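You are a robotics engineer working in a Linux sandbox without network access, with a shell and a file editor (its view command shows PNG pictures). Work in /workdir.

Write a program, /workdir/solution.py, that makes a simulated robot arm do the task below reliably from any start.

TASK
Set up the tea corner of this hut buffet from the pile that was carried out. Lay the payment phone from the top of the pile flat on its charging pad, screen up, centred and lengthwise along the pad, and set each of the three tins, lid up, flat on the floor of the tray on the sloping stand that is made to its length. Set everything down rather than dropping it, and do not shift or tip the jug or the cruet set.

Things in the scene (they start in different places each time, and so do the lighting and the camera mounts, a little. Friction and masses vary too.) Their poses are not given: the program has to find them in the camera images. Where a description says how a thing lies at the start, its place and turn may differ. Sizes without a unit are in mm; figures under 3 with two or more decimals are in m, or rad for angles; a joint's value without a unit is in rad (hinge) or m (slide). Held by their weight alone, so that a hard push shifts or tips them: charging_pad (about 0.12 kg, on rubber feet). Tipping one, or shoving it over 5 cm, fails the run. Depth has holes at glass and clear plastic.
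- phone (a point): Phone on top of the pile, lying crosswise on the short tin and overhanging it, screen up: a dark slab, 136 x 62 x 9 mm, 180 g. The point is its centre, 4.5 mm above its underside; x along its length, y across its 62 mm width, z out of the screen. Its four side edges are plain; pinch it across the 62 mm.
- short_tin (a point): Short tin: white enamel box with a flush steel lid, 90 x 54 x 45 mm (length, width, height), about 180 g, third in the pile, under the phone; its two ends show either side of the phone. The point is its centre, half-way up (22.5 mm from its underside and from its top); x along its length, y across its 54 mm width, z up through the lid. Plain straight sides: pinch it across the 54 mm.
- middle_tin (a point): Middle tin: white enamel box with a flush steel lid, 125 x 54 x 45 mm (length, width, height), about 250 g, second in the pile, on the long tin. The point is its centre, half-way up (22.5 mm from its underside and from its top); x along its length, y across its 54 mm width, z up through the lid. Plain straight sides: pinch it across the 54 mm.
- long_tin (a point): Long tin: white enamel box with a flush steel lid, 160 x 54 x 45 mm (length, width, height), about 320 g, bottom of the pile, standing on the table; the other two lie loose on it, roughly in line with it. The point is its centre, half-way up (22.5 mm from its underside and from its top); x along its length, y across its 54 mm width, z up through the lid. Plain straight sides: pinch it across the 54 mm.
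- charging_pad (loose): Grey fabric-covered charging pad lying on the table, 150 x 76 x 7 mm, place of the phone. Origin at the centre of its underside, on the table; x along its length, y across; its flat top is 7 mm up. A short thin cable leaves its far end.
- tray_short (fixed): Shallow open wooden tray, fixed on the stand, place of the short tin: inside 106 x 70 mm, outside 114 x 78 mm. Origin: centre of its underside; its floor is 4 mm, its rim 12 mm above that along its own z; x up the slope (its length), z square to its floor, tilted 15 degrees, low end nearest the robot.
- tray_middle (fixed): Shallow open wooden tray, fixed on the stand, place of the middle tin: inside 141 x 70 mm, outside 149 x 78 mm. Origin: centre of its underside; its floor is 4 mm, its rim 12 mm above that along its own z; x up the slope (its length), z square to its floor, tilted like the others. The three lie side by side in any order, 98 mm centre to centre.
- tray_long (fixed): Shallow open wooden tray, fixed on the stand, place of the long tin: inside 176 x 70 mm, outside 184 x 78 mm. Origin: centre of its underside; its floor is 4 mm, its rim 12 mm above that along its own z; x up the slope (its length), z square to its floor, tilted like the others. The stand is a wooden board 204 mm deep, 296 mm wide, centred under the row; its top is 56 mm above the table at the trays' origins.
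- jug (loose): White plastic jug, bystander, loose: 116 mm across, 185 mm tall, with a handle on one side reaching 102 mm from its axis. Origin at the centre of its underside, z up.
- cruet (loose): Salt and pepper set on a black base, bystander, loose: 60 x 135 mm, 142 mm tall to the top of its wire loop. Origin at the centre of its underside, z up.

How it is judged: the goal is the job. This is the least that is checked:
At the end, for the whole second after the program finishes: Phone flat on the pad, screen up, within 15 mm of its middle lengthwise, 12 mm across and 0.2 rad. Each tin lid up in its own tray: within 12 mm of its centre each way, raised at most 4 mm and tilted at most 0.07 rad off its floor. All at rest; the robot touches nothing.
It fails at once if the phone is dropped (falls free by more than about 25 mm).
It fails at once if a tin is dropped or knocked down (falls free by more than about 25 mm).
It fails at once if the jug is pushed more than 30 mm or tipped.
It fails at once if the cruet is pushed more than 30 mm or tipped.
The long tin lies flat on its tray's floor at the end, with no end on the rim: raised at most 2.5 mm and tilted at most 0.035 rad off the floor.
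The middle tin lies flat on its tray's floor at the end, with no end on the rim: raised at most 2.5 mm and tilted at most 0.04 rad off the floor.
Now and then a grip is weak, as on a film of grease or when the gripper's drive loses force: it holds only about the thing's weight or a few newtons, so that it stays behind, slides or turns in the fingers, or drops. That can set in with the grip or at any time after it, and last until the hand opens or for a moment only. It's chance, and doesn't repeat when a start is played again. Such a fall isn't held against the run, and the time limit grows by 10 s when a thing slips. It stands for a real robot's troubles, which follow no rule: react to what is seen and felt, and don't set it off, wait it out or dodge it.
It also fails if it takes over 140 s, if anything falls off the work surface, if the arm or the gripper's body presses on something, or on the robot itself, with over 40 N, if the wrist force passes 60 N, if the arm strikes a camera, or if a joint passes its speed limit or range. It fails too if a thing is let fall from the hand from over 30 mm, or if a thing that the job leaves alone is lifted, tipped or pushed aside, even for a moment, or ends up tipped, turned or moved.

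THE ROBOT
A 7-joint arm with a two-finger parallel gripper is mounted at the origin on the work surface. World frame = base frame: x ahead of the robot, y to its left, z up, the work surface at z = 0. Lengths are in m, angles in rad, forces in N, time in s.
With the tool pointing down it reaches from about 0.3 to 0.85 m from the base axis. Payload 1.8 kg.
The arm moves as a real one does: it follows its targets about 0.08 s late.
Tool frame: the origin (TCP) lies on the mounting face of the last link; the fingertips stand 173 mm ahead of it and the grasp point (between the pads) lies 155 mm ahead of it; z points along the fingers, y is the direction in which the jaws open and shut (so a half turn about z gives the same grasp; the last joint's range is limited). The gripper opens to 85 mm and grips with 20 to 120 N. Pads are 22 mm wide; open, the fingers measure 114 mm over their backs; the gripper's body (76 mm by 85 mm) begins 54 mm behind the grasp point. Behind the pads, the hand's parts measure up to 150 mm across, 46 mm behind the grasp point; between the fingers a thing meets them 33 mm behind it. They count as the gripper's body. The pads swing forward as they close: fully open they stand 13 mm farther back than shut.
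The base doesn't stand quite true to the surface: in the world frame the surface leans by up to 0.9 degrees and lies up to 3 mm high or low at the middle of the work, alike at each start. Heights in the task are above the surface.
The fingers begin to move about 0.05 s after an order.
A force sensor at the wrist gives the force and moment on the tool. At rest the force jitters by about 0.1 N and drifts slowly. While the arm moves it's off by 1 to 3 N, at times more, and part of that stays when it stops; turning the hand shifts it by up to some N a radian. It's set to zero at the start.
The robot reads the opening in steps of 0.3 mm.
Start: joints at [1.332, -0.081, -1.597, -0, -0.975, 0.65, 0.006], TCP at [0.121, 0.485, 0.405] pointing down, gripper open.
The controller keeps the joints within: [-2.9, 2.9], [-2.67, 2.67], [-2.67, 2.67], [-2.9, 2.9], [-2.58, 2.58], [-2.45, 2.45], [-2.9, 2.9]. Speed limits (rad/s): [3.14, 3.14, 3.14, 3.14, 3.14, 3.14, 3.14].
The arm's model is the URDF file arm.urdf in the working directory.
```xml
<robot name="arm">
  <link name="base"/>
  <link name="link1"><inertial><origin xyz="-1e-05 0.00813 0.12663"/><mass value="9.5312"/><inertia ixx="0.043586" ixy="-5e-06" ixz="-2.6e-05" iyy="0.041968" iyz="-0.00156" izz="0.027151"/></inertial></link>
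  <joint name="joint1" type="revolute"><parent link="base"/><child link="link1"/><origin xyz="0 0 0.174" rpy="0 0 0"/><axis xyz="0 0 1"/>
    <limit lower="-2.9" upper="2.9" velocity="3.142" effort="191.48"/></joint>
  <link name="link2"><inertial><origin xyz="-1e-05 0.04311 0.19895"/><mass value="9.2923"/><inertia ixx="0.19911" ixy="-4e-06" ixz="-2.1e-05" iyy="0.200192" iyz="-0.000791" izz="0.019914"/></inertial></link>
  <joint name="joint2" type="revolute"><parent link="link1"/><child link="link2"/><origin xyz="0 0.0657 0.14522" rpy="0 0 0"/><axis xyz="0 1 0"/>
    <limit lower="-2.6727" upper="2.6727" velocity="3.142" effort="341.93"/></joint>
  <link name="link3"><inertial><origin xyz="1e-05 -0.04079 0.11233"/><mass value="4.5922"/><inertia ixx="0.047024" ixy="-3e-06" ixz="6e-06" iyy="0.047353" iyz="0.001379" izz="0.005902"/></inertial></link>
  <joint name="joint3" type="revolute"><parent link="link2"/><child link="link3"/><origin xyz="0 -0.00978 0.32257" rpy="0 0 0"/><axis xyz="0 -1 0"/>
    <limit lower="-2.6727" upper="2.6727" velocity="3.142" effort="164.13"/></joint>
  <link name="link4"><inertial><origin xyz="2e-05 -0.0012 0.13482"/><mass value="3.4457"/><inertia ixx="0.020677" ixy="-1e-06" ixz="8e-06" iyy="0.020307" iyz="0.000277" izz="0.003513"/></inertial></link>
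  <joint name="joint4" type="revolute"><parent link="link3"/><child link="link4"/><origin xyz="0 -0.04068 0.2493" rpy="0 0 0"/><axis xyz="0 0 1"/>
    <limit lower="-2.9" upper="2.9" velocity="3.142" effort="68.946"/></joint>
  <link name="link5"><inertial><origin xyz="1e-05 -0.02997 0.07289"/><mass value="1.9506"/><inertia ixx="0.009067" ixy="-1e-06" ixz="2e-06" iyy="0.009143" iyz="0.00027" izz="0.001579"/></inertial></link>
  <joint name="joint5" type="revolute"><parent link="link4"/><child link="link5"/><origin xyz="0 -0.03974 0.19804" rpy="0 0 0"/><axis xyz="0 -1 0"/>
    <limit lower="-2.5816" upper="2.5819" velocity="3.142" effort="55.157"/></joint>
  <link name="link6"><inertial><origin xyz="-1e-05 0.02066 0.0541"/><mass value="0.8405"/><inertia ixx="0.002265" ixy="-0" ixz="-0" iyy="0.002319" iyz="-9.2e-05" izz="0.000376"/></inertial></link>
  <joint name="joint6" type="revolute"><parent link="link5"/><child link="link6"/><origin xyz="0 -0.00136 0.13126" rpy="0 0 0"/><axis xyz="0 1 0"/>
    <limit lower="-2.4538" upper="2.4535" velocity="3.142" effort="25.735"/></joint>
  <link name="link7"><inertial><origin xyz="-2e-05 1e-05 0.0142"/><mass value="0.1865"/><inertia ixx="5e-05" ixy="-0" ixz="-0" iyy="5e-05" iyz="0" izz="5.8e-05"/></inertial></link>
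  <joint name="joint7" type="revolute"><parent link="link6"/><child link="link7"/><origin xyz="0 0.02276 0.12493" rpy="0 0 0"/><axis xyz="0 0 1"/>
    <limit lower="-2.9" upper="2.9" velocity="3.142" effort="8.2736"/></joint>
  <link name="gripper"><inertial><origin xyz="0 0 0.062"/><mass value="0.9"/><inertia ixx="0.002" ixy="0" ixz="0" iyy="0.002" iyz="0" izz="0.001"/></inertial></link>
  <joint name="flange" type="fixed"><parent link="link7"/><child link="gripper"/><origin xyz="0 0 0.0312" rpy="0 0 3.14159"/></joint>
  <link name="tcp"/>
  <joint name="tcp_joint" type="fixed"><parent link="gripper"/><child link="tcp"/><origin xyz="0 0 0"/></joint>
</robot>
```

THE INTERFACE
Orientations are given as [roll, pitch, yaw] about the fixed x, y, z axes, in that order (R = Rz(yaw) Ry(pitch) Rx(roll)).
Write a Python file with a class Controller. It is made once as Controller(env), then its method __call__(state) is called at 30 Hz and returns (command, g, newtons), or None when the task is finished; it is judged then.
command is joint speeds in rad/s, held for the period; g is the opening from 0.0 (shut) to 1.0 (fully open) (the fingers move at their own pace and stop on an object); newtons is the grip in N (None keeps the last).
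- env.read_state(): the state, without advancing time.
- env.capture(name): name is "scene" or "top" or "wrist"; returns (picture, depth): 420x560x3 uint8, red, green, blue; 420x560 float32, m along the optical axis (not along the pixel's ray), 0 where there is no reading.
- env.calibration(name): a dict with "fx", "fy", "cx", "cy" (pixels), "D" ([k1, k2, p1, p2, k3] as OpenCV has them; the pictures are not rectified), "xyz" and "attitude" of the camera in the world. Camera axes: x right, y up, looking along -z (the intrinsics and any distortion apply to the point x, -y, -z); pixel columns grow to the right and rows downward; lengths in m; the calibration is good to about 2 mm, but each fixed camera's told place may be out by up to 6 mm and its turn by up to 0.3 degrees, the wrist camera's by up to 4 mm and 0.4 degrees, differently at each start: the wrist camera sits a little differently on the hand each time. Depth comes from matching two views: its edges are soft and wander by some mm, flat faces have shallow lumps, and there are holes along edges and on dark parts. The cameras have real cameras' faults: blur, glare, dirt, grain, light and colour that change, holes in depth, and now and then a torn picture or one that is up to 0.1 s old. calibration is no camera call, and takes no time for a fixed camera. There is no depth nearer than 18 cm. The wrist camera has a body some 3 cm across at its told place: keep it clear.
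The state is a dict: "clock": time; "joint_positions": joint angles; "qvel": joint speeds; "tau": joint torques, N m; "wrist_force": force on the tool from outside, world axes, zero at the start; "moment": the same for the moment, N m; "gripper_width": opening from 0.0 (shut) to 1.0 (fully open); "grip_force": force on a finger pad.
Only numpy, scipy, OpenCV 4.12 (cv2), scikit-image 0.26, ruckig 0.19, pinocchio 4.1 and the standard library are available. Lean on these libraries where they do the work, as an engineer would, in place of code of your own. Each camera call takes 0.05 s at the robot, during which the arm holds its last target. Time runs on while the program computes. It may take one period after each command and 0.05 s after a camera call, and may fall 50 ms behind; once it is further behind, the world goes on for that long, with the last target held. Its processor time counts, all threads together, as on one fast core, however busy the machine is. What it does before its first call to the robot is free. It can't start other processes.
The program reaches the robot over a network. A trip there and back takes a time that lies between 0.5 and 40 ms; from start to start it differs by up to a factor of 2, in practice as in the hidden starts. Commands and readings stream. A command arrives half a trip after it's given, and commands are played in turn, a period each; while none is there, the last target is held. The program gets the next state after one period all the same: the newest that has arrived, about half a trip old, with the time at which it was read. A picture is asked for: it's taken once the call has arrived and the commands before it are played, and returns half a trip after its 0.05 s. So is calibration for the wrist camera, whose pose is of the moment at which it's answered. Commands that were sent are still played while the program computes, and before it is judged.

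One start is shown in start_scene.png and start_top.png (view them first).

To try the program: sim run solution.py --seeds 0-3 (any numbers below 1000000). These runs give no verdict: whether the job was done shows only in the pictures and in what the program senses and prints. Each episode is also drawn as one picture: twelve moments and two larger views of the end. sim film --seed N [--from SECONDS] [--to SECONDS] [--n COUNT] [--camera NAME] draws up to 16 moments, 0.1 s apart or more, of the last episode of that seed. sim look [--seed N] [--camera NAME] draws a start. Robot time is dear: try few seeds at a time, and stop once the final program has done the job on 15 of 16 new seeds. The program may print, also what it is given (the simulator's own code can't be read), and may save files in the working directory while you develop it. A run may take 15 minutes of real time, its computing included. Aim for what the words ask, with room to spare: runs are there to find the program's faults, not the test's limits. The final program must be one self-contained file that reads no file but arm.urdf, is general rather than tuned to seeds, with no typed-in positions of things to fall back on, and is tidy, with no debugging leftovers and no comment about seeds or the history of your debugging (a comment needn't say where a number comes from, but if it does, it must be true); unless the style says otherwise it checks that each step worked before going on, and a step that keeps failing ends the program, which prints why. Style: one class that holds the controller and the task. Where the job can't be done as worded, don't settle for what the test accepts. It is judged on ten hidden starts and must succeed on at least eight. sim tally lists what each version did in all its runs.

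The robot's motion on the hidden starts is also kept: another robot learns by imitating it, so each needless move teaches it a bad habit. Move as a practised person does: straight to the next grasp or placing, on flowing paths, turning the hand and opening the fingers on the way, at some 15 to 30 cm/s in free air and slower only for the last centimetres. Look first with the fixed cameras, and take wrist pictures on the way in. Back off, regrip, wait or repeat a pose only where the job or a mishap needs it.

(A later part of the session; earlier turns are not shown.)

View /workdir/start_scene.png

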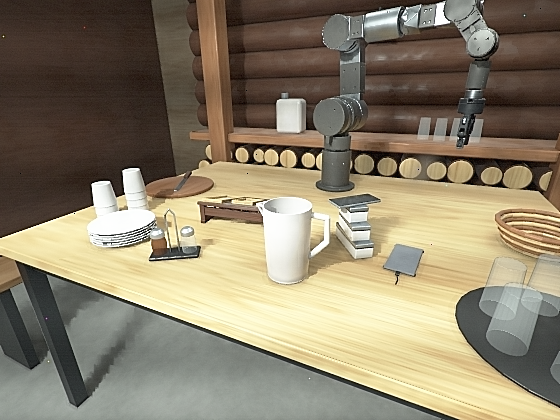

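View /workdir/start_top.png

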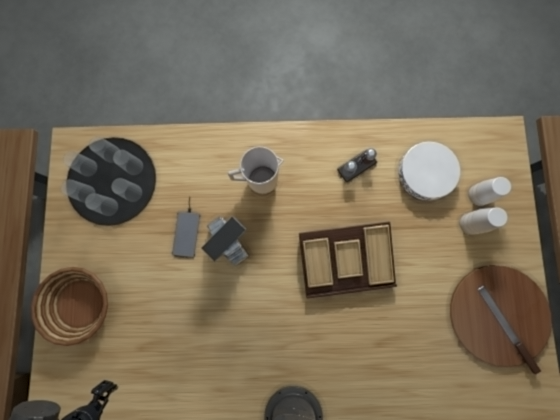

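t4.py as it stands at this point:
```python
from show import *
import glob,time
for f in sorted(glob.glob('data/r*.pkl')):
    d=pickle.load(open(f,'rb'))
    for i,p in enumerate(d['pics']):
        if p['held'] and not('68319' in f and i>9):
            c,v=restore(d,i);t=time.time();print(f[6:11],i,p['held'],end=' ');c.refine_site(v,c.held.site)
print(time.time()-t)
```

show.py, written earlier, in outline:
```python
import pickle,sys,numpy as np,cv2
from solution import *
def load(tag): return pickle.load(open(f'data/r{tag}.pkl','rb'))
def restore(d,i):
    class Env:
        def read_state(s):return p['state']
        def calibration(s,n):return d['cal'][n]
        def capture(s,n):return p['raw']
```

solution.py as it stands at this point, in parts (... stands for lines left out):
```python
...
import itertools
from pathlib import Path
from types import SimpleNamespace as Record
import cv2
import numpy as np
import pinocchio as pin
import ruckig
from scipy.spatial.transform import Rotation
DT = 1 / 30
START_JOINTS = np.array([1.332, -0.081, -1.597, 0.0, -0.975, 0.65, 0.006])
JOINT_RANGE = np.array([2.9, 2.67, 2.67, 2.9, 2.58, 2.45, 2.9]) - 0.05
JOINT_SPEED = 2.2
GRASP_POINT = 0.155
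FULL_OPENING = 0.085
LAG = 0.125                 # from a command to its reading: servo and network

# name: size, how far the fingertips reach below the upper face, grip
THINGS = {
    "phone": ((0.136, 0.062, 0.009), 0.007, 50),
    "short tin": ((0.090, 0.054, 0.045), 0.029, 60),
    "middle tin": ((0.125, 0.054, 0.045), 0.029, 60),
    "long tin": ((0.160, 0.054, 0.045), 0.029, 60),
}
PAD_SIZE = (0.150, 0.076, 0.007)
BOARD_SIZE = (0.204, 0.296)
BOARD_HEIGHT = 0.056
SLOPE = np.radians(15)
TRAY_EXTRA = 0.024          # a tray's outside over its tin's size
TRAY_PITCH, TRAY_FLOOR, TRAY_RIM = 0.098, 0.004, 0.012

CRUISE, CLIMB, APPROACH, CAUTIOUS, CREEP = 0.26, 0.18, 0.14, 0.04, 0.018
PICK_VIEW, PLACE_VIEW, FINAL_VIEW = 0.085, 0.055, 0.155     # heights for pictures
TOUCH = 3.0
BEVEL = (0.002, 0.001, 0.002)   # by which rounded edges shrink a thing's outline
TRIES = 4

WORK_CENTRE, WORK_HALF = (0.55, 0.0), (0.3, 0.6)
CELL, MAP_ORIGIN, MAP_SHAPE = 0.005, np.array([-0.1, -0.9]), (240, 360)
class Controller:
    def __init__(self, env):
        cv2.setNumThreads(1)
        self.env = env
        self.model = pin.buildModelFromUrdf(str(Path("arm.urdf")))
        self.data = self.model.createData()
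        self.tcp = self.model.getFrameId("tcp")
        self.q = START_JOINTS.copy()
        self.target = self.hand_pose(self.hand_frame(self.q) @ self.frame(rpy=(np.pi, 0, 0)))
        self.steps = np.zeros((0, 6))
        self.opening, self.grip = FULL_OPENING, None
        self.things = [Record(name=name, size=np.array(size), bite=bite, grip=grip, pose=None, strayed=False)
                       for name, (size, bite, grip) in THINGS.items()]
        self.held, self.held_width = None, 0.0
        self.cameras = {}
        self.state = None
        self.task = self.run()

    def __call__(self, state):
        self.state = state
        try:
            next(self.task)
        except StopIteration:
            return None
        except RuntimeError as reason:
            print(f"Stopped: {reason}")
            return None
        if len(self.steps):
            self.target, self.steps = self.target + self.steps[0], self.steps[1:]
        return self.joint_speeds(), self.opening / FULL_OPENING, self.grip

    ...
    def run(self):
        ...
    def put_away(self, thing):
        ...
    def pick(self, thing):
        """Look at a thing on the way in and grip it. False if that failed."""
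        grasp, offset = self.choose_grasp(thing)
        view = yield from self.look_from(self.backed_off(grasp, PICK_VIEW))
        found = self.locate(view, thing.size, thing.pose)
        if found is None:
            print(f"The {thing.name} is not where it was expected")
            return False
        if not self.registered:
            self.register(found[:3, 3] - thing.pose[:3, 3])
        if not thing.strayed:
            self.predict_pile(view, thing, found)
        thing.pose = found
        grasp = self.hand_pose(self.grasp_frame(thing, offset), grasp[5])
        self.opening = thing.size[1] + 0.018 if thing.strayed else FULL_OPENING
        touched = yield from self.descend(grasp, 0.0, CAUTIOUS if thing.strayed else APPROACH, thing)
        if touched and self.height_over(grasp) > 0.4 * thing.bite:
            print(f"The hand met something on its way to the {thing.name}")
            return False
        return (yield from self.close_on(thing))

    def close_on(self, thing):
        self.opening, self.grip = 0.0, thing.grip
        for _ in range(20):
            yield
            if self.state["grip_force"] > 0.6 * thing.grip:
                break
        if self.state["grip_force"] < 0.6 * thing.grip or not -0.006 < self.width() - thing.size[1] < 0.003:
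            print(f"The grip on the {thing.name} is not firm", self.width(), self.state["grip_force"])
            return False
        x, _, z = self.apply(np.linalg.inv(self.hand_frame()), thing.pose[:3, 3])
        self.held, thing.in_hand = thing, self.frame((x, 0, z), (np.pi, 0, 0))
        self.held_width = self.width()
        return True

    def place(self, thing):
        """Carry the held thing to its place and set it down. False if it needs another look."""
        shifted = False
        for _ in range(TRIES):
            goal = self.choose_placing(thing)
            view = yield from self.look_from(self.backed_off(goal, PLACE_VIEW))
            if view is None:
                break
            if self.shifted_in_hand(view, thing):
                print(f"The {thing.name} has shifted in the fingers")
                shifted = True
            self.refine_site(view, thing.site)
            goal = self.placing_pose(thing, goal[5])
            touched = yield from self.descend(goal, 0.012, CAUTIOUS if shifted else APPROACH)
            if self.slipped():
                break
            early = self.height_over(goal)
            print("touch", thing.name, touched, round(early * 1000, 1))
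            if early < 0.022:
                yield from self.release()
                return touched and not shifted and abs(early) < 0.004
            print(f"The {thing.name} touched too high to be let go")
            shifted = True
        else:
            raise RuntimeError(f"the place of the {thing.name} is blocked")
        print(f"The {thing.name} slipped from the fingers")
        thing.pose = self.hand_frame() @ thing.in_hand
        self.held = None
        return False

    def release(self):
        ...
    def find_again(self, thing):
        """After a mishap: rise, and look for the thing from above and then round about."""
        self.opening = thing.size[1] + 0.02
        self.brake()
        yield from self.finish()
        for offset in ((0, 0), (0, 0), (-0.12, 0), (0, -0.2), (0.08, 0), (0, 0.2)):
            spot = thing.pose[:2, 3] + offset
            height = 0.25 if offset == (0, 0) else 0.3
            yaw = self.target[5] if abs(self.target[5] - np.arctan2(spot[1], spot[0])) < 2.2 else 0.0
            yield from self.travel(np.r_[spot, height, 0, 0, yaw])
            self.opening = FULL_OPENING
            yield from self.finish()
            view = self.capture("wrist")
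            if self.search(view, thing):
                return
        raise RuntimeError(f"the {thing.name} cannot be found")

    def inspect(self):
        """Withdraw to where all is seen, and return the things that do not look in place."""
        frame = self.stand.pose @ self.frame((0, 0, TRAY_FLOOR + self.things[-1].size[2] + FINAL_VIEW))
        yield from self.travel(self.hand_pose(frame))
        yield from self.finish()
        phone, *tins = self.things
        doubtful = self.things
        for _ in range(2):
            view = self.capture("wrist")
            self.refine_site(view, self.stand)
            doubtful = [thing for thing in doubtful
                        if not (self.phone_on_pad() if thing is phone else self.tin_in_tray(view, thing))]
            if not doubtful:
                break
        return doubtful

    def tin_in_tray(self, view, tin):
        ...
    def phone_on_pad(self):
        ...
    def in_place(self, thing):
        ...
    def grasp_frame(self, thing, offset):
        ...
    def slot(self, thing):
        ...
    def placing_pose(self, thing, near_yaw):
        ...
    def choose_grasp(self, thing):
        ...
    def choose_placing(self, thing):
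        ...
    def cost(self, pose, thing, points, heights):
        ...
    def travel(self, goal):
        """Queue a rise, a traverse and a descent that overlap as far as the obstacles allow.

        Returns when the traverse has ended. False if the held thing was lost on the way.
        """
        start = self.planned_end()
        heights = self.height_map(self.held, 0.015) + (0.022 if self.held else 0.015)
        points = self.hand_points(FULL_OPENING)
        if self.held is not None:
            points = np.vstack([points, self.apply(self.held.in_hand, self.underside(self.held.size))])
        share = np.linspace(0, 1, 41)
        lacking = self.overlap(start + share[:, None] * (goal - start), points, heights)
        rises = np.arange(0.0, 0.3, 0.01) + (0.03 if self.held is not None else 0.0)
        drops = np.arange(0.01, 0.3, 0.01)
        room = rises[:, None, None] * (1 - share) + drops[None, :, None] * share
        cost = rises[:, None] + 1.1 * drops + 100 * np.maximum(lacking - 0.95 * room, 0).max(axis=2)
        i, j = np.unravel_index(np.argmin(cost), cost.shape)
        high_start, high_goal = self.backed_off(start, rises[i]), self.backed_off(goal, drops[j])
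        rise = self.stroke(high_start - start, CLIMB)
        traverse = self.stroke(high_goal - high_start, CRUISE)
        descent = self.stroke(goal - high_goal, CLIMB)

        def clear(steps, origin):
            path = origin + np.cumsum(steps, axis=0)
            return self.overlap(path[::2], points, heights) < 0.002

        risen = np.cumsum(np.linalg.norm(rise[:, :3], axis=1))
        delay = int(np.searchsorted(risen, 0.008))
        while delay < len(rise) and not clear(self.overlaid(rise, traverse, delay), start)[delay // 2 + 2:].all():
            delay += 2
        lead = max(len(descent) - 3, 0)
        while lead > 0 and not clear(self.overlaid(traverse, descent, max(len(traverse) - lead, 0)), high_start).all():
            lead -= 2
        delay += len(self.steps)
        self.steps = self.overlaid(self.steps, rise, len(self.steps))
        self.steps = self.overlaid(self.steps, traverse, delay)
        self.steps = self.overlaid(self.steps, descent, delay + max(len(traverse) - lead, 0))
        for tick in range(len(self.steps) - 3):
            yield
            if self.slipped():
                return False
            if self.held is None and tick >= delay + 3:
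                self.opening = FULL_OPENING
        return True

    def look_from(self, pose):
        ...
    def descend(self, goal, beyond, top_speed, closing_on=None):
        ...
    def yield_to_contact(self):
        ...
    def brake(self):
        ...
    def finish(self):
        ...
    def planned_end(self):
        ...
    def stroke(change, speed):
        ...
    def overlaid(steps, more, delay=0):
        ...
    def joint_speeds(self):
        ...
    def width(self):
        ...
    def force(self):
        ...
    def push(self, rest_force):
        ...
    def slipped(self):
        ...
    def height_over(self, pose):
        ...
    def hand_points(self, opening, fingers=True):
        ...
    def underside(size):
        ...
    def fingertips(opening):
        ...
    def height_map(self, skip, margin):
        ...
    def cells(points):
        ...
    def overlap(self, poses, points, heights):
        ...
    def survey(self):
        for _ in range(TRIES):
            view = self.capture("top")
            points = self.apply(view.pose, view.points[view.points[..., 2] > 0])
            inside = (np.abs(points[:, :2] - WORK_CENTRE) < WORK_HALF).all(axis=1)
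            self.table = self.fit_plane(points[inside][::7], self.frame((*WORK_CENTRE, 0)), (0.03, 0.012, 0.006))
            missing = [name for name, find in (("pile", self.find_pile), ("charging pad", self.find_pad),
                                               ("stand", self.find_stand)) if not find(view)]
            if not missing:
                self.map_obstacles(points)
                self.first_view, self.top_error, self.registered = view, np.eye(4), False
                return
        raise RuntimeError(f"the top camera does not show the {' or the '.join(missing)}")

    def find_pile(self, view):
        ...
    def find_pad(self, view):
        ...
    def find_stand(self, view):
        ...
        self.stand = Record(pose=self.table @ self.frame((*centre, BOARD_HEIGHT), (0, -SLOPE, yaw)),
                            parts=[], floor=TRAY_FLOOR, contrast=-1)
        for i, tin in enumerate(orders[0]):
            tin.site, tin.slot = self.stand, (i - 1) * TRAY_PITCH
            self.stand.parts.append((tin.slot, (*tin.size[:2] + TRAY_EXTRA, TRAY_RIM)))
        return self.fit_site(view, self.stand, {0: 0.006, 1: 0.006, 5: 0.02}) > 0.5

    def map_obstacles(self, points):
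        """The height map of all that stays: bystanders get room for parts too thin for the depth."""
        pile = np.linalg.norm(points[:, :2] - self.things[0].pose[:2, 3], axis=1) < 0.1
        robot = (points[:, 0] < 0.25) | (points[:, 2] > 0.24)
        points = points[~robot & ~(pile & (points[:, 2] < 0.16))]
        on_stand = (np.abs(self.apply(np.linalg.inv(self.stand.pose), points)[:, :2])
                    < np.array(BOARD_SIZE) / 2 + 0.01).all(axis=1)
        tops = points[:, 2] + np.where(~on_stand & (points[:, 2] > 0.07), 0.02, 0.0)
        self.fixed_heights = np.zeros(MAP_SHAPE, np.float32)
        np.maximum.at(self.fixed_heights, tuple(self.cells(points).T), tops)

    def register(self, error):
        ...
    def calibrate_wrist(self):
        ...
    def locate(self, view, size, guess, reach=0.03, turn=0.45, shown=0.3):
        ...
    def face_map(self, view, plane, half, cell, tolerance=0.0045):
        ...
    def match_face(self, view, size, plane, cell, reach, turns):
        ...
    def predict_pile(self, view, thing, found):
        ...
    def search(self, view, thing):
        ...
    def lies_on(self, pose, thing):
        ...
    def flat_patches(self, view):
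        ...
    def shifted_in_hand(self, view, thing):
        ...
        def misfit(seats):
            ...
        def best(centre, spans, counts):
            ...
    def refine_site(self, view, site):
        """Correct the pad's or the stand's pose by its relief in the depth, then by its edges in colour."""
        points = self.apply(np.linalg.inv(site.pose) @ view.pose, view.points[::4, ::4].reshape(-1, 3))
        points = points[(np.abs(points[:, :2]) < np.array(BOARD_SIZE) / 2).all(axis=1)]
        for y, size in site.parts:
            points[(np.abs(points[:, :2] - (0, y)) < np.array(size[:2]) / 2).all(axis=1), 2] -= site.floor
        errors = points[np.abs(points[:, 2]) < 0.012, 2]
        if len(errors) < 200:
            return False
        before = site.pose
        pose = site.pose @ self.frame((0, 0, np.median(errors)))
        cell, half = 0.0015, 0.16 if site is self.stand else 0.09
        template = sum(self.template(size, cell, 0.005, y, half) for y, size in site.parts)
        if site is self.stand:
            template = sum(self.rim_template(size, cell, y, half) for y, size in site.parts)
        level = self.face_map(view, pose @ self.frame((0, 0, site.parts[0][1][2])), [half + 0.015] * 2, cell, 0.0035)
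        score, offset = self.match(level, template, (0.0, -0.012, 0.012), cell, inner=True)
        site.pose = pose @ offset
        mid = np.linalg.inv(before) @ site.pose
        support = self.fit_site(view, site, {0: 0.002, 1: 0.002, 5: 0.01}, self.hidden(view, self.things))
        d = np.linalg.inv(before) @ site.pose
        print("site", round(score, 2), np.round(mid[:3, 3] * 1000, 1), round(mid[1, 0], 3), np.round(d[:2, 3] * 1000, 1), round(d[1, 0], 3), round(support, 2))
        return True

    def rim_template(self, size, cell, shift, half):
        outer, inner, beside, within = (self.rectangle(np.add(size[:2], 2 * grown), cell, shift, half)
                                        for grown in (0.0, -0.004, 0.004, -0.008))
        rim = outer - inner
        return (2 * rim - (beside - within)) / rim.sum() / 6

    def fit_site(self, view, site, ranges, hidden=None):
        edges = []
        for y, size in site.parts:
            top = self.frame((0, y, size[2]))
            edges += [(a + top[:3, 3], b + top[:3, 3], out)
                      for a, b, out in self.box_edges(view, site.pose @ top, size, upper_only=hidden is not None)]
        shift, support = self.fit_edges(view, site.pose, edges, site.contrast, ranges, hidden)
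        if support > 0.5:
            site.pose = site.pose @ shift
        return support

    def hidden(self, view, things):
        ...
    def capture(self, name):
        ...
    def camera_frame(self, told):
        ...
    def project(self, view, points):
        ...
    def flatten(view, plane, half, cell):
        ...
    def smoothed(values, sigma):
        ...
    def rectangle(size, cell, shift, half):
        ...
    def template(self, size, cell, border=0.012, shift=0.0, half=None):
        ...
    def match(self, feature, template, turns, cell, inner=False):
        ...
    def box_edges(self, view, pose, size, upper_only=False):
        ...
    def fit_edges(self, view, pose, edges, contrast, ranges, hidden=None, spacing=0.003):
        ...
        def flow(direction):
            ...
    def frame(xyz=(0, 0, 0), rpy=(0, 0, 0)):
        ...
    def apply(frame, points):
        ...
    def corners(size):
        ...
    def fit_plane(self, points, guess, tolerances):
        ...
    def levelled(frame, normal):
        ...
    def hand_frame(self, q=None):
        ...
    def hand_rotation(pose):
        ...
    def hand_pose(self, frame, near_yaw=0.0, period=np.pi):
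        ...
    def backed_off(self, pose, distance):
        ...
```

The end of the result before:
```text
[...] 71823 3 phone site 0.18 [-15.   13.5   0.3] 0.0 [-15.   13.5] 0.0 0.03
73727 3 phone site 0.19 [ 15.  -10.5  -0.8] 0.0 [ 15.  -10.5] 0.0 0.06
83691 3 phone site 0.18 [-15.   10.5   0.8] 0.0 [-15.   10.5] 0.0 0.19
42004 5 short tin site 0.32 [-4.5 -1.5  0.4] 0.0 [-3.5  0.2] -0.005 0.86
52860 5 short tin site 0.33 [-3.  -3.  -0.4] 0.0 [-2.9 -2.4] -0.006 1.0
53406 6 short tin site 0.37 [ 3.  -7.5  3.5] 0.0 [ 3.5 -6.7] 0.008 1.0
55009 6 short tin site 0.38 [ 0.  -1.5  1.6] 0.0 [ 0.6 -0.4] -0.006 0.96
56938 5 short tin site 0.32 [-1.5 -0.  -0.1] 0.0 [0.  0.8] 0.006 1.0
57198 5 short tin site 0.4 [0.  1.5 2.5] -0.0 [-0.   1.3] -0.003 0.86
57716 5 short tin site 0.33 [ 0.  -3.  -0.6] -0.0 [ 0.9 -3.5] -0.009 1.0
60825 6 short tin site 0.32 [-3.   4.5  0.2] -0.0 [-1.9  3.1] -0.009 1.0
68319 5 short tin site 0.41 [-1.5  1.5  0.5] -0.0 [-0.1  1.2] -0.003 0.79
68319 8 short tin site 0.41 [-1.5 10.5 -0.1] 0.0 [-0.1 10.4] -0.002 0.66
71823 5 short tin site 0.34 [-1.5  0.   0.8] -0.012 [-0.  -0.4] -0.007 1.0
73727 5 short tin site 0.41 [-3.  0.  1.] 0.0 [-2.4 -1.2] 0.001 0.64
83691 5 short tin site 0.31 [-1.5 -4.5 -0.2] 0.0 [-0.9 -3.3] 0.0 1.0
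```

```bash
cd /workdir; python - <<'E'
exec(open('ed.py').read())
between("        cell, half = 0.0015, 0.16","    def fit_site",'''        cell = 0.0015
        level = self.face_map(view, pose @ self.frame((0, 0, site.parts[0][1][2])), (0.175, 0.175), cell, 0.0035)
        score, offset = self.match(level, self.relief(site, cell, 0.16), (0.0, -0.012, 0.012), cell, inner=True)
        if score < 0.04:
            print("site rejected", score)
            return False
        site.pose = pose @ offset
        mid = np.linalg.inv(before) @ site.pose
        support = self.fit_site(view, site, {0: 0.002, 1: 0.002, 5: 0.01}, self.hidden(view, self.things))
        d = np.linalg.inv(before) @ site.pose
        print("site", round(score, 2), np.round(mid[:3, 3] * 1000, 1), round(mid[1, 0], 3), np.round(d[:2, 3] * 1000, 1), round(d[1, 0], 3), round(support, 2))
        return True

    def relief(self, site, cell, half):
        """A filter for the highest level of a site: the pad's top, or the trays' rims."""
        def drawn(grown):
            return sum(self.rectangle(np.add(size, 2 * grown), cell, y, half) for y, size in site.parts)

        if site is self.pad:
            return drawn(0.0) / drawn(0.0).sum()
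        rims = drawn(0.0) - drawn(-TRAY_WALL)
        return (2 * rims - drawn(TRAY_WALL) + drawn(-2 * TRAY_WALL)) / (2 * rims.sum())

''')
rep("TRAY_PITCH, TRAY_FLOOR, TRAY_RIM = 0.098, 0.004, 0.012","TRAY_PITCH, TRAY_FLOOR, TRAY_RIM, TRAY_WALL = 0.098, 0.004, 0.012, 0.004")
# ghosts
rep("self.map_obstacles(points)","self.map_obstacles(points, view.pose[:3, 3])")
rep("def map_obstacles(self, points):","def map_obstacles(self, points, eye):")
rep('''        pile = np.linalg.norm(points[:, :2] - self.things[0].pose[:2, 3], axis=1) < 0.1
''','''        top = self.things[0].pose[:3, 3]
        at_top = eye + (points - eye) * ((top[2] - eye[2]) / (points[:, 2:] - eye[2]))
        pile = np.minimum(*(np.linalg.norm((p - top)[:, :2], axis=1) for p in (points, at_top))) < 0.1
''')
rep("cost = rises[:, None] + 1.1 * drops + 100","cost = np.hypot(rises[:, None], drops) + 100")
rep('"phone": ((0.136, 0.062, 0.009), 0.007, 50)','"phone": ((0.136, 0.062, 0.009), 0.0075, 50)')
# faltering grip
rep('''        self.state = state
        try:''','''        self.state = state
        if self.held is not None and state["grip_force"] < 0.75 * self.grip:
            self.faltered = True
        try:''')
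rep("self.held, self.held_width = None, 0.0","self.held, self.held_width, self.faltered = None, 0.0, False")
rep("        self.held_width = self.width()\n","        self.held_width, self.faltered = self.width(), False\n")
rep("CAUTIOUS if shifted else APPROACH)","CAUTIOUS if shifted or self.faltered else APPROACH)")
rep("CAUTIOUS if thing.strayed else APPROACH, thing)","CAUTIOUS if hemmed_in else APPROACH, thing)")
rep('''        self.opening = thing.size[1] + 0.018 if thing.strayed else FULL_OPENING
''','''        hemmed_in = thing.strayed and self.overlap(grasp[None], self.hand_points(FULL_OPENING),
                                                   self.height_map(thing, 0.02))[0] > 0
        self.opening = thing.size[1] + 0.018 if hemmed_in else FULL_OPENING
''')
rep('''            view = self.capture("wrist")
            if self.search(view, thing):
''','''            view = self.capture("wrist")
            self.refine_site(view, thing.site)
            if self.search(view, thing):
''')
rep("0.26, 0.18, 0.14, 0.04, 0.018","0.26, 0.18, 0.14, 0.05, 0.018")
save()
E
python t4.py | grep phone
cat > drop.py <<'E'
exec(open('/workdir/dev.py').read())
Dev=Controller
class Controller(Dev):
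    """Lets go once, part of the way through a carry."""
    plan=None
    def __call__(s,st):
        r=Dev.__call__(s,st)
        if r is None: return r
        if s.plan is None:
            rng=np.random.default_rng(int(1e6*s.rec.cal['top']['xyz'][0]));s.plan={t.name:rng.uniform(.2,.95) for t in s.things};s.letgo=0;s.n=0
        if s.held is not None and s.held.name in s.plan:
            s.n+=1
            if s.n>5 and s.n/(s.n+len(s.steps))>s.plan[s.held.name]:
                print('DROP',s.held.name,round(st['clock'],1),np.round(s.target,3));del s.plan[s.held.name];s.letgo=5;s.n=0;s.w=s.width()
        if s.letgo:
            s.letgo-=1;return r[0],(s.w+.004)/.085,r[2]
        return r
E
sim run drop.py --seeds 11
```

```text
42004 3 phone site 0.08 [-1.5  0.  -1.1] -0.0 [ 0.9 -0.6] 0.001 0.9
52860 3 phone site 0.06 [-1.5  1.5 -1.5] -0.0 [-3.3  1.1] 0.004 0.88
53406 3 phone site 0.09 [ 1.5 -3.   1.4] 0.0 [ 1.5 -3. ] 0.0 0.45
55009 3 phone site 0.07 [ 1.5  1.5 -0.1] 0.0 [-0.7  0.3] 0.004 0.52
56938 3 phone site 0.1 [ 3.   1.5 -0.6] 0.0 [1.4 1.1] -0.006 0.93
57198 3 phone site 0.08 [-0.   1.5 -1.1] -0.0 [-0.9  0.3] -0.003 0.74
57716 3 phone site 0.09 [-1.5  0.  -0.1] 0.0 [-1.5  0. ] 0.0 0.14
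60825 3 phone site 0.07 [ 1.5  3.  -0.1] 0.0 [-0.8  4.3] 0.006 0.74
68319 3 phone site 0.09 [-1.5  0.  -0.1] -0.0 [0.3 0.2] 0.004 0.83
71823 3 phone site 0.1 [-3.   1.5  0.3] 0.0 [-3.   1.5] 0.0 0.31
73727 3 phone site 0.08 [ 1.5 -3.  -0.8] 0.0 [-0.7 -2.5] -0.008 0.81
83691 3 phone site 0.09 [-1.5  0.   0.8] 0.0 [0.6 1.3] 0.006 0.9
seed 11: ran (55.95 s, 0.79 s of it while the program computed)
  peaks (forces smoothed over 0.04 s; joint_speed as a share of its limit): {'wrist_N': 11.94, 'joint_speed': 0.39}
  printed:
    DROP phone 5.1 [ 0.588  0.236  0.146  0.002 -0.007 -0.343]
    The phone slipped from the fingers
    site 0.38 [-1.5  1.5  1.1] -0.0 [ 0.2 -0.2] 0.006 0.78
    found phone (np.float64(0.136), np.float64(0.062), np.float64(0.009)) [ 0.612  0.237  0.02   0.002 -0.007 -0.254] [0.91]
       in place? phone [28.3  7.8  0.3] [-0.075  0.   ] 0.0
    in hand 0.37 0.36 [ 0.   1.3 20. ]
    site 0.11 [-3.  0. -1.] 0.0 [-0.4 -0.6] 0.001 0.65
    touch phone True 0.7
    DROP short tin 18.2 [ 0.438 -0.226  0.155 -0.045 -0.258 -0.164]
    The short tin slipped from the fingers
    site 0.79 [0.  1.5 0.7] -0.0 [-0.4  1.8] -0.004 1.0
    found short tin (np.float64(0.09), np.float64(0.054), np.float64(0.045)) [ 0.427 -0.236  0.103 -0.033 -0.145 -0.138] [0.8]
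       in place? short tin [-23.5  -4.1   4.3] [-0.055  0.12 ] 0.004
    in hand 0.27 0.27 [-3.  0.  0.]
    site 0.44 [-0.   0.  -0.2] 0.0 [ 0.  -0.7] 0.002 0.81
    touch short tin True -0.4
    DROP middle tin 31.1 [ 0.412 -0.274  0.177 -0.041 -0.238 -0.096]
    The middle tin slipped from the fingers
    site 0.74 [ 1.5  0.  -0. ] 0.0 [ 2.3 -0.2] 0.009 0.8
    found middle tin (np.float64(0.125), np.float64(0.054), np.float64(0.045)) [ 0.25  -0.303  0.044  0.002 -0.007 -0.224] [0.59, 0.58]
    in hand 0.43 0.43 [-1.   1.3 -0. ]
    site 0.21 [-3.   0.  -0.1] -0.012 [-1.3  0.4] -0.011 1.0
    touch middle tin True 1.3
    DROP long tin 45.1 [ 0.453 -0.093  0.146 -0.04  -0.233 -0.065]
    The long tin slipped from the fingers
    site 0.67 [-1.5  1.5  0.4] 0.0 [-1.5  0.9] -0.0 1.0
    found long tin (np.float64(0.16), np.float64(0.054), np.float64(0.045)) [ 0.307 -0.071  0.065 -0.065 -0.243 -0.332] [0.69]
    in hand 0.52 0.52 [0. 0. 0.]
    site 0.21 [-1.5  0.  -0.2] -0.0 [-0.5 -0.2] -0.003 1.0
    touch long tin True -0.5
    site 0.55 [1.5 0.  0.7] 0.0 [ 1.7 -0.4] 0.004 1.0
    phone 0.14
       in place? phone [ 2. -2. -0.] [-0.  0.] 0.0
       in place? short tin [-8.   1.  -0.6] [-0.    -0.001] 0.003
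       in place? middle tin [-6.   2.  -0.3] [-0.     0.002] -0.005
       in place? long tin [-8.  -1.  -0.8] [-0.     0.002] -0.001
    Done: the phone is on its pad and the tins are in their trays
    slow [(0.0, 249), (7.3, 56), (20.3, 80), (33.1, 104), (47.0, 190), (54.4, 75)] tag 68319
seed 11 drawn, picture: /workdir/pics/film_23_11.png
1 run
```

```bash
cd /workdir; sed -i 's/if score < 0.04:/if score < 0.03:/' solution.py; sim run drop.py --seeds 12-17 | grep -v -e '  site' -e 'in hand' -e 'touch .* True -\?[01]\.' -e 'in place'
```

```text
seed 12: ran (47.33 s, 0.72 s of it while the program computed)
  peaks (forces smoothed over 0.04 s; joint_speed as a share of its limit): {'wrist_N': 11.87, 'joint_speed': 0.5}
  printed:
    DROP phone 5.0 [ 0.558  0.292  0.191  0.007 -0.011 -0.133]
    The phone slipped from the fingers
    found phone (np.float64(0.136), np.float64(0.062), np.float64(0.009)) [ 0.542  0.398  0.018  0.007 -0.011  0.717] [0.85]
    DROP short tin 18.4 [ 0.542 -0.242  0.153 -0.023 -0.259 -0.068]
    The short tin slipped from the fingers
    found short tin (np.float64(0.09), np.float64(0.054), np.float64(0.045)) [ 0.511 -0.262  0.099 -0.    -0.107 -0.124] [0.77]
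    DROP middle tin 31.0 [ 0.553 -0.166  0.153 -0.025 -0.269 -0.126]
    The middle tin slipped from the fingers
    found middle tin (np.float64(0.125), np.float64(0.054), np.float64(0.045)) [ 0.517 -0.167  0.097 -0.007 -0.169 -0.126] [0.71]
    DROP long tin 43.9 [ 0.534 -0.139  0.172 -0.013 -0.175  0.391]
    The long tin slipped from the fingers
    found long tin (np.float64(0.054), np.float64(0.045), np.float64(0.16)) [ 0.335 -0.126  0.053  0.007 -0.011 -0.55 ] [0.51]
    Stopped: the long tin has fallen over
    slow [(0.0, 283), (6.9, 81), (20.4, 94), (33.0, 106), (45.8, 141)] tag 65472
seed 13: ran (69.38 s, 1.22 s of it while the program computed)
  peaks (forces smoothed over 0.04 s; joint_speed as a share of its limit): {'wrist_N': 14.2, 'joint_speed': 0.28}
  printed:
    DROP phone 4.8 [ 0.557  0.349  0.198  0.004 -0.013 -0.252]
    The phone slipped from the fingers
    found phone (np.float64(0.136), np.float64(0.062), np.float64(0.009)) [ 0.624  0.141  0.016  0.004 -0.013 -0.012] [0.84]
    DROP short tin 16.7 [ 0.554  0.336  0.153  0.    -0.046  1.19 ]
    The short tin slipped from the fingers
    found short tin (np.float64(0.09), np.float64(0.054), np.float64(0.045)) [ 0.521  0.205  0.047 -0.119 -0.069  0.448] [0.78]
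    DROP middle tin 30.3 [ 0.545  0.034  0.156 -0.015 -0.177  0.447]
    The middle tin slipped from the fingers
    found middle tin (np.float64(0.125), np.float64(0.054), np.float64(0.045)) [ 0.549  0.02   0.044  0.004 -0.013 -0.197] [0.84]
    DROP long tin 45.6 [ 0.53  -0.144  0.179 -0.02  -0.221  0.196]
    The long tin slipped from the fingers
    found long tin (np.float64(0.16), np.float64(0.054), np.float64(0.045)) [ 0.363 -0.083  0.042  0.004 -0.013 -0.427] [0.83]
    phone 0.17
    phone 0.17
    found phone (np.float64(0.136), np.float64(0.062), np.float64(0.009)) [ 0.558  0.124  0.016  0.004 -0.013  0.328] [0.89]
    phone 0.18
    Done: the phone is on its pad and the tins are in their trays
    slow [(0.0, 285), (6.8, 61), (18.7, 77), (32.2, 162), (47.5, 153), (48.4, 179), (49.9, 98), (57.5, 110), (59.8, 67), (67.8, 82)] tag 81081
seed 14: ran (49.25 s, 1.52 s of it while the program computed)
  peaks (forces smoothed over 0.04 s; joint_speed as a share of its limit): {'wrist_N': 13.62, 'joint_speed': 0.41}
  printed:
    DROP phone 5.3 [ 0.599  0.094  0.124  0.002 -0.009  0.178]
    The phone slipped from the fingers
    found phone (np.float64(0.136), np.float64(0.062), np.float64(0.009)) [ 0.607  0.079  0.018  0.002 -0.009  0.21 ] [0.89]
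    DROP short tin 11.8 [ 0.5   -0.09   0.154  0.027 -0.162  0.606]
    The short tin slipped from the fingers
    found short tin (np.float64(0.09), np.float64(0.054), np.float64(0.045)) [ 0.468 -0.119  0.102  0.188 -0.262  0.042] [0.45, 0.79]
    DROP middle tin 24.3 [ 0.482  0.078  0.129  0.021 -0.123  0.736]
    The middle tin slipped from the fingers
    found middle tin (np.float64(0.125), np.float64(0.054), np.float64(0.045)) [ 0.447  0.088  0.055  0.002 -0.009  0.725] [0.83, 0.81]
    The grip on the middle tin is not firm 0.04407259953161593 65.42906641960144
    found middle tin (np.float64(0.125), np.float64(0.054), np.float64(0.045)) [ 0.443  0.093  0.054  0.002 -0.009  0.723] [0.81, 0.79]
    The grip on the middle tin is not firm 0.04407259953161593 65.38903713226318
    found middle tin (np.float64(0.125), np.float64(0.054), np.float64(0.045)) [ 0.44   0.098  0.054  0.002 -0.009  0.716] [0.8, 0.79]
    The grip on the middle tin is not firm 0.04407259953161593 65.47483921051025
    found middle tin (np.float64(0.125), np.float64(0.054), np.float64(0.045)) [ 0.436  0.104  0.054  0.002 -0.009  0.719] [0.82, 0.79]
    The grip on the middle tin is not firm 0.04407259953161593 65.8916437625885
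    found middle tin (np.float64(0.125), np.float64(0.054), np.float64(0.045)) [ 0.432  0.109  0.054  0.002 -0.009  0.684] [0.8, 0.77]
    The grip on the middle tin is not firm 0.04407259953161593 65.77056884765625
    found middle tin (np.float64(0.125), np.float64(0.045), np.float64(0.054)) [ 0.43   0.114  0.054  0.002 -0.009  0.664] [0.78]
    Stopped: the middle tin has fallen over
    slow [(0.0, 281), (7.4, 74), (13.8, 145), (26.3, 177), (30.6, 148), (34.9, 183), (39.1, 160), (43.4, 138), (47.6, 142)] tag 86356
seed 15: ran (15.69 s, 0.43 s of it while the program computed)
  peaks (forces smoothed over 0.04 s; joint_speed as a share of its limit): {'wrist_N': 9.51, 'joint_speed': 0.35}
  printed:
    DROP phone 5.4 [ 0.582  0.24   0.083  0.004 -0.006  0.237]
    The phone has shifted in the fingers
    The phone slipped from the fingers
    found phone (np.float64(0.136), np.float64(0.062), np.float64(0.009)) [ 0.58   0.239  0.019  0.004 -0.006  0.238] [0.94]
    DROP short tin 12.3 [ 0.607  0.105  0.156 -0.034 -0.217 -0.195]
    The short tin slipped from the fingers
    found short tin (np.float64(0.054), np.float64(0.045), np.float64(0.09)) [ 0.579  0.167  0.093  0.009  0.033 -1.266] [0.63]
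    Stopped: the short tin has fallen over
    slow [(0.0, 286), (7.7, 75), (14.2, 95)] tag 86701
seed 16: ran (76.29 s, 1.75 s of it while the program computed)
  peaks (forces smoothed over 0.04 s; joint_speed as a share of its limit): {'wrist_N': 27.94, 'joint_speed': 0.5}
  printed:
    The phone slipped from the fingers
    found phone (np.float64(0.136), np.float64(0.062), np.float64(0.009)) [ 0.469  0.304  0.146 -0.001 -0.007 -0.59 ] [0.73]
    DROP phone 8.6 [ 0.502  0.201  0.177 -0.001 -0.007 -0.235]
    The phone slipped from the fingers
    found phone (np.float64(0.136), np.float64(0.062), np.float64(0.009)) [ 0.511  0.176  0.012 -0.001 -0.007 -0.282] [0.89]
    The short tin slipped from the fingers
    found short tin (np.float64(0.09), np.float64(0.054), np.float64(0.045)) [ 0.48   0.297  0.138 -0.001 -0.007  0.807] [0.76]
    DROP short tin 26.8 [ 0.43  -0.261  0.158 -0.015 -0.264 -0.047]
    The short tin slipped from the fingers
    found short tin (np.float64(0.09), np.float64(0.054), np.float64(0.045)) [ 0.412 -0.274  0.102 -0.004 -0.136 -0.046] [0.81]
    DROP middle tin 39.4 [ 0.449 -0.044  0.144 -0.012 -0.198  0.154]
    The middle tin slipped from the fingers
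    found middle tin (np.float64(0.125), np.float64(0.054), np.float64(0.045)) [ 0.453 -0.084  0.047 -0.001 -0.007 -0.193] [0.78]
    The hand met something on its way to the middle tin
    found middle tin (np.float64(0.125), np.float64(0.054), np.float64(0.045)) [ 0.454 -0.083  0.047 -0.001 -0.007 -0.169] [0.77]
    The hand met something on its way to the middle tin
    found middle tin (np.float64(0.125), np.float64(0.054), np.float64(0.045)) [ 0.453 -0.083  0.047 -0.001 -0.007 -0.187] [0.76]
    The hand met something on its way to the middle tin
    found middle tin (np.float64(0.125), np.float64(0.054), np.float64(0.045)) [ 0.454 -0.084  0.047 -0.001 -0.007 -0.2  ] [0.77]
    The hand met something on its way to the middle tin
    found middle tin (np.float64(0.125), np.float64(0.054), np.float64(0.045)) [ 0.453 -0.083  0.047 -0.001 -0.007 -0.183] [0.77]
    The hand met something on its way to the middle tin
    found middle tin (np.float64(0.125), np.float64(0.054), np.float64(0.045)) [ 0.454 -0.084  0.047 -0.001 -0.007 -0.176] [0.78]
    The hand met something on its way to the middle tin
    found middle tin (np.float64(0.125), np.float64(0.054), np.float64(0.045)) [ 0.454 -0.084  0.047 -0.001 -0.007 -0.193] [0.77]
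    The hand met something on its way to the middle tin
    found middle tin (np.float64(0.125), np.float64(0.054), np.float64(0.045)) [ 0.454 -0.083  0.047 -0.001 -0.007 -0.199] [0.76]
    Stopped: the middle tin could not be put in its place
    slow [(0.0, 276), (5.7, 49), (10.6, 84), (22.2, 57), (28.9, 94), (41.4, 136), (46.2, 158), (51.0, 167), (55.7, 159), (60.4, 140), (65.2, 161), (70.0, 125), (74.7, 159)] tag 44097
seed 17: ran (37.54 s, 0.55 s of it while the program computed)
  peaks (forces smoothed over 0.04 s; joint_speed as a share of its limit): {'wrist_N': 11.9, 'joint_speed': 0.39}
  printed:
    DROP phone 5.6 [ 0.533  0.204  0.184  0.003 -0.005  1.059]
    The phone slipped from the fingers
    found phone (np.float64(0.136), np.float64(0.062), np.float64(0.009)) [ 0.501  0.18   0.014 -0.046  0.009  0.883] [0.81]
    DROP short tin 18.2 [ 0.592  0.111  0.155 -0.001 -0.079  0.377]
    The short tin slipped from the fingers
    found short tin (np.float64(0.09), np.float64(0.054), np.float64(0.045)) [ 0.611  0.077  0.047  0.003 -0.005  0.955] [0.86]
    DROP middle tin 34.0 [ 0.53  -0.374  0.179 -0.011 -0.246 -0.006]
    The middle tin slipped from the fingers
    found middle tin (np.float64(0.125), np.float64(0.045), np.float64(0.054)) [ 0.353 -0.406  0.052  0.003 -0.005  1.565] [0.61]
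    Stopped: the middle tin has fallen over
    slow [(0.0, 261), (7.5, 66), (20.2, 125), (36.0, 100)] tag 61263
seed 12 drawn, picture: /workdir/pics/film_29_12.png
seed 13 drawn, picture: /workdir/pics/film_29_13.png
seed 14 drawn, picture: /workdir/pics/film_29_14.png
seed 15 drawn, picture: /workdir/pics/film_29_15.png
seed 16 drawn, picture: /workdir/pics/film_29_16.png
seed 17 drawn, picture: /workdir/pics/film_29_17.png
6 run
```

```bash
cd /workdir; cat > multi.py <<'E'
from show import *
ims=[]
for a in sys.argv[1:]:
    tag,i=a.split(':');d=load(tag);c,v=restore(d,int(i));im=np.ascontiguousarray(v.colour.astype(np.uint8)[...,::-1])
    cv2.putText(im,f"{tag} {int(i)%len(d['pics'])} t={c.state['clock']:.1f}",(5,20),0,.6,(255,255,0),2);ims.append(im)
while len(ims)%3:ims.append(ims[0]*0)
cv2.imwrite('a.png',np.vstack([np.hstack(ims[i:i+3]) for i in range(0,len(ims),3)]))
E
python multi.py 65472:-1 86356:-1 86701:-1 44097:-1 44097:-2 61263:-1 81081:7 86356:6 81081:15
```

View /workdir/a.png

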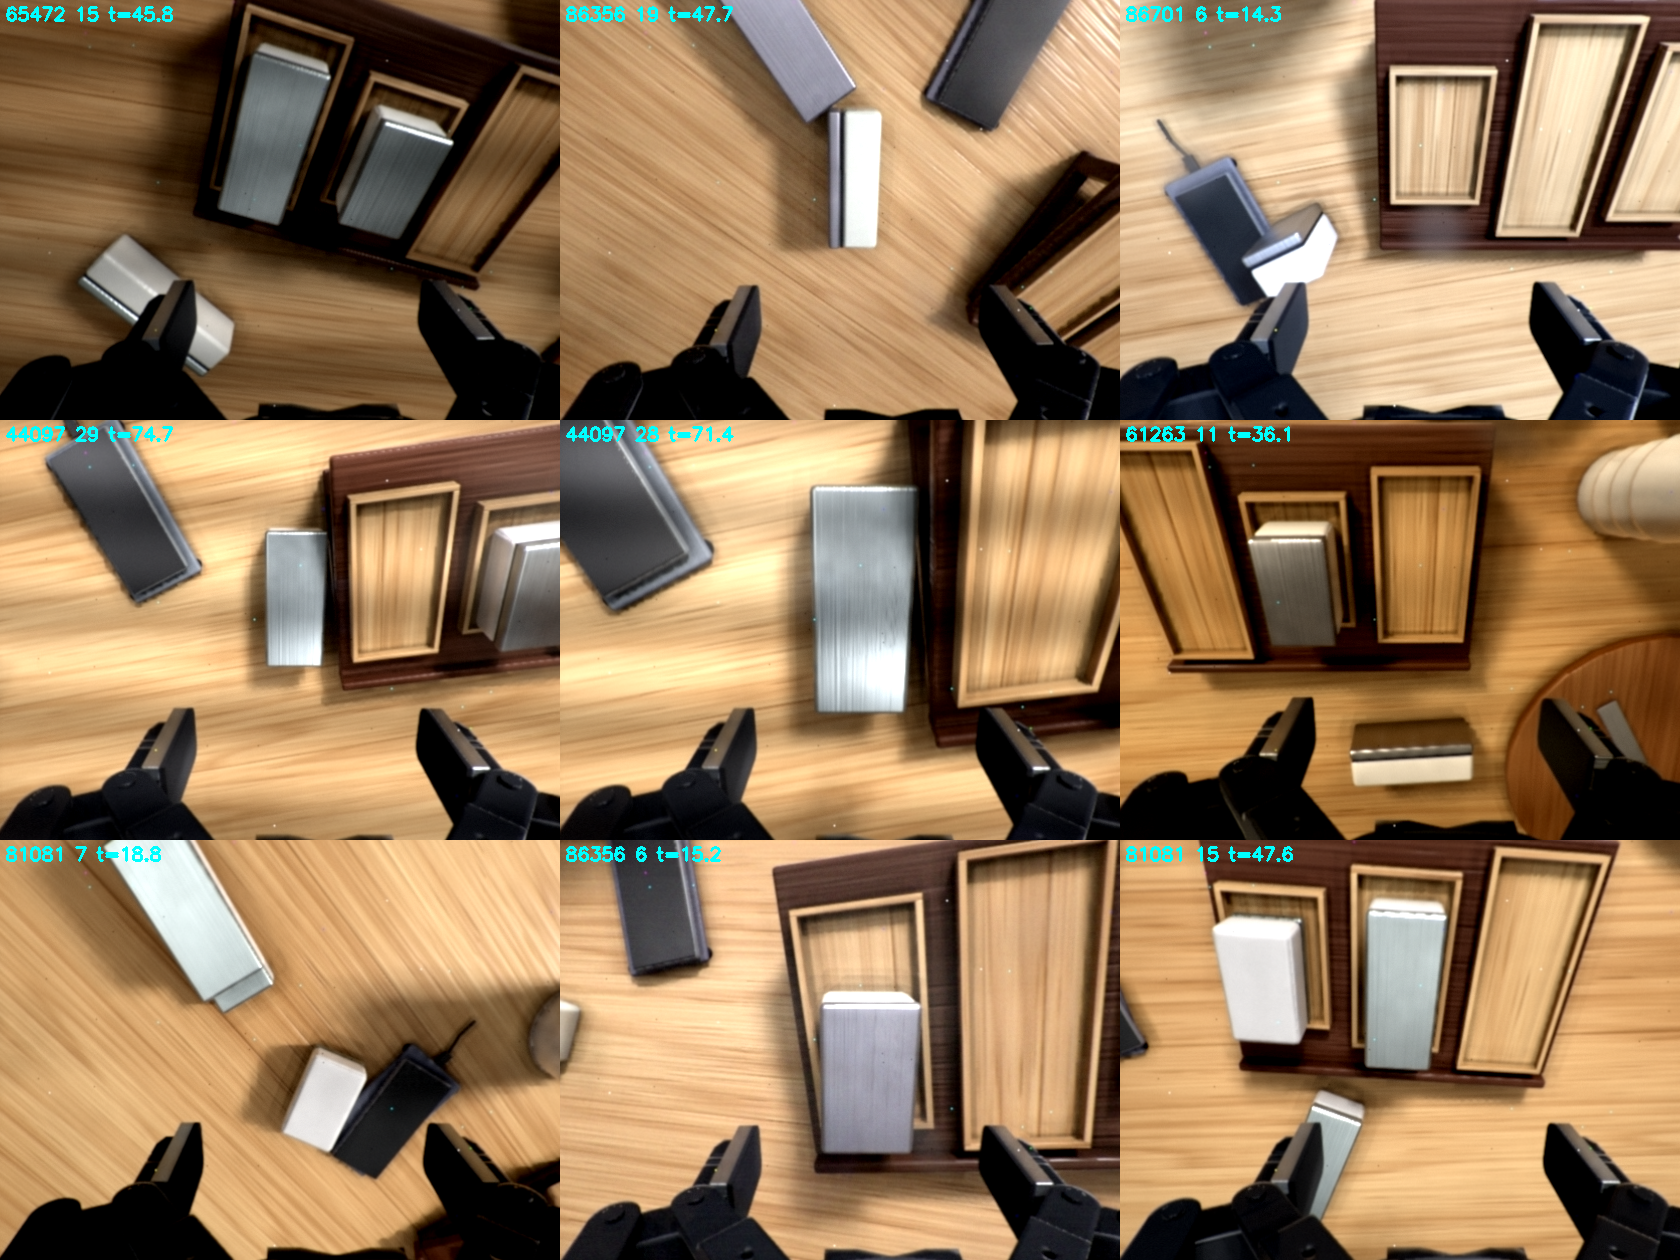

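```bash
cd /workdir; cat > t5.py <<'E'
from show import *
import glob,io,contextlib
rows=[];tiles=[]
for f in sorted(glob.glob('data/r*.pkl')):
    d=pickle.load(open(f,'rb'));n=0
    for i,p in enumerate(d['pics']):
        if i<3 or p['held'] or p['name']!='wrist':continue
        c,v=restore(d,i)
        for t in c.things[1:]:
            if np.linalg.norm((t.pose[:3,3]-v.hand[:3,3])[:2])>.13:continue
            T=c.locate(v,t.size,t.pose,shown=.85)
            if T is None:continue
            col,h=c.flatten(v,T,t.size[:2]/2-.006,.0007)
            g=col.mean(2);prof=g.mean(1)
            from scipy.ndimage import gaussian_filter1d as G
            st=np.median(np.abs(prof-G(prof,3)))/prof.mean()*1000
            g2=cv2.blur(g,(25,1));a=np.abs(g2-cv2.GaussianBlur(g2,(1,0),.1,sigmaY=3)).mean();g3=cv2.blur(g,(1,25));b=np.abs(g3-cv2.GaussianBlur(g3,(0,1),3)).mean()
            m=col.mean((0,1))
            rows.append((round(a/b,2),f[6:11],i,t.name,round(st,1),round(a,2),round(b,2),m.round(),round((col.min(2)>250).mean(),2),round(v.pose[2,3]-T[2,3],2),round(T[2,2],2)));tiles.append((a/b,cv2.resize(col,(140,60))))
rows.sort(key=lambda r:r[0]);print(len(rows))
for r in rows[:34]:print(*r)
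tiles.sort(key=lambda r:r[0]);T=[t[1][...,::-1].astype(np.uint8) for t in tiles[:60]]
cv2.imwrite('a.png',np.vstack([np.hstack(T[i:i+10]) for i in range(0,60,10)]))
E
python t5.py
```

View /workdir/a.png

```text
209
0.33 81081 20 short tin 0.0 0.0 0.0 [255. 255. 255.] 1.0 0.29 0.96
0.39 81081 22 short tin 0.0 0.0 0.0 [255. 255. 255.] 1.0 0.29 0.96
0.51 81081 15 short tin 0.6 0.24 0.48 [232. 230. 228.] 0.01 0.28 0.96
0.58 81081 16 short tin 0.4 0.23 0.39 [229. 226. 225.] 0.0 0.27 0.96
0.59 81081 27 short tin 0.0 0.0 0.0 [255. 255. 255.] 1.0 0.29 0.96
0.65 73727 10 short tin 2.8 0.51 0.78 [125. 121. 129.] 0.0 0.28 0.96
0.84 55009 13 short tin 2.3 0.45 0.54 [124. 120. 114.] 0.0 0.28 0.96
0.9 68319 15 short tin 1.7 0.37 0.41 [117. 119. 118.] 0.0 0.28 0.96
1.0 57716 10 short tin 0.0 0.0 0.0 [255. 255. 255.] 1.0 0.29 0.96
1.0 57716 10 middle tin 0.0 0.0 0.0 [255. 255. 255.] 1.0 0.29 0.96
1.0 57716 10 long tin 0.0 0.0 0.0 [255. 255. 255.] 1.0 0.29 0.96
1.16 68319 18 middle tin 2.3 0.65 0.56 [164. 168. 168.] 0.0 0.3 0.96
1.17 52860 12 short tin 2.5 0.64 0.55 [158. 153. 167.] 0.0 0.29 0.96
1.28 53406 13 short tin 1.6 0.56 0.43 [162. 166. 178.] 0.0 0.3 0.96
1.33 71823 10 middle tin 2.5 0.92 0.7 [195. 201. 211.] 0.01 0.29 0.96
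1.4 73727 10 long tin 2.3 0.62 0.44 [136. 133. 141.] 0.0 0.28 0.96
1.45 60825 12 short tin 7.1 0.54 0.37 [47. 42. 49.] 0.0 0.28 0.96
1.49 61263 8 short tin 4.8 0.62 0.41 [60. 53. 41.] 0.0 0.19 1.0
1.51 52860 12 middle tin 1.6 0.6 0.4 [219. 215. 230.] 0.09 0.29 0.96
1.54 71823 10 short tin 1.7 0.53 0.34 [169. 175. 183.] 0.0 0.29 0.96
1.61 73727 26 short tin 2.2 0.7 0.43 [203. 201. 213.] 0.01 0.3 0.97
1.62 73727 8 long tin 2.6 1.03 0.63 [152. 151. 161.] 0.0 0.2 1.0
1.63 68319 11 short tin 3.2 0.75 0.46 [147. 152. 153.] 0.0 0.28 0.96
1.69 73727 18 short tin 2.1 0.73 0.43 [208. 206. 217.] 0.02 0.3 0.97
1.7 56938 10 short tin 1.6 0.6 0.35 [204. 206. 222.] 0.0 0.29 0.96
1.76 73727 11 short tin 2.5 0.69 0.39 [194. 192. 203.] 0.0 0.3 0.97
1.79 57198 10 middle tin 2.8 0.39 0.22 [74. 83. 90.] 0.0 0.29 0.96
1.82 60825 13 short tin 3.0 0.51 0.28 [88. 81. 91.] 0.0 0.29 0.96
1.82 83691 25 middle tin 4.3 0.96 0.52 [131. 125. 136.] 0.0 0.29 0.96
1.84 73727 13 short tin 2.7 0.71 0.39 [197. 195. 207.] 0.0 0.3 0.97
1.84 73727 16 short tin 2.1 0.7 0.38 [202. 200. 212.] 0.0 0.3 0.97
1.85 73727 23 short tin 2.3 0.75 0.41 [203. 201. 213.] 0.0 0.3 0.96
1.89 83691 12 long tin 3.6 0.79 0.42 [128. 123. 134.] 0.0 0.29 0.96
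1.92 68319 18 long tin 2.1 0.93 0.49 [192. 198. 199.] 0.01 0.3 0.96
```

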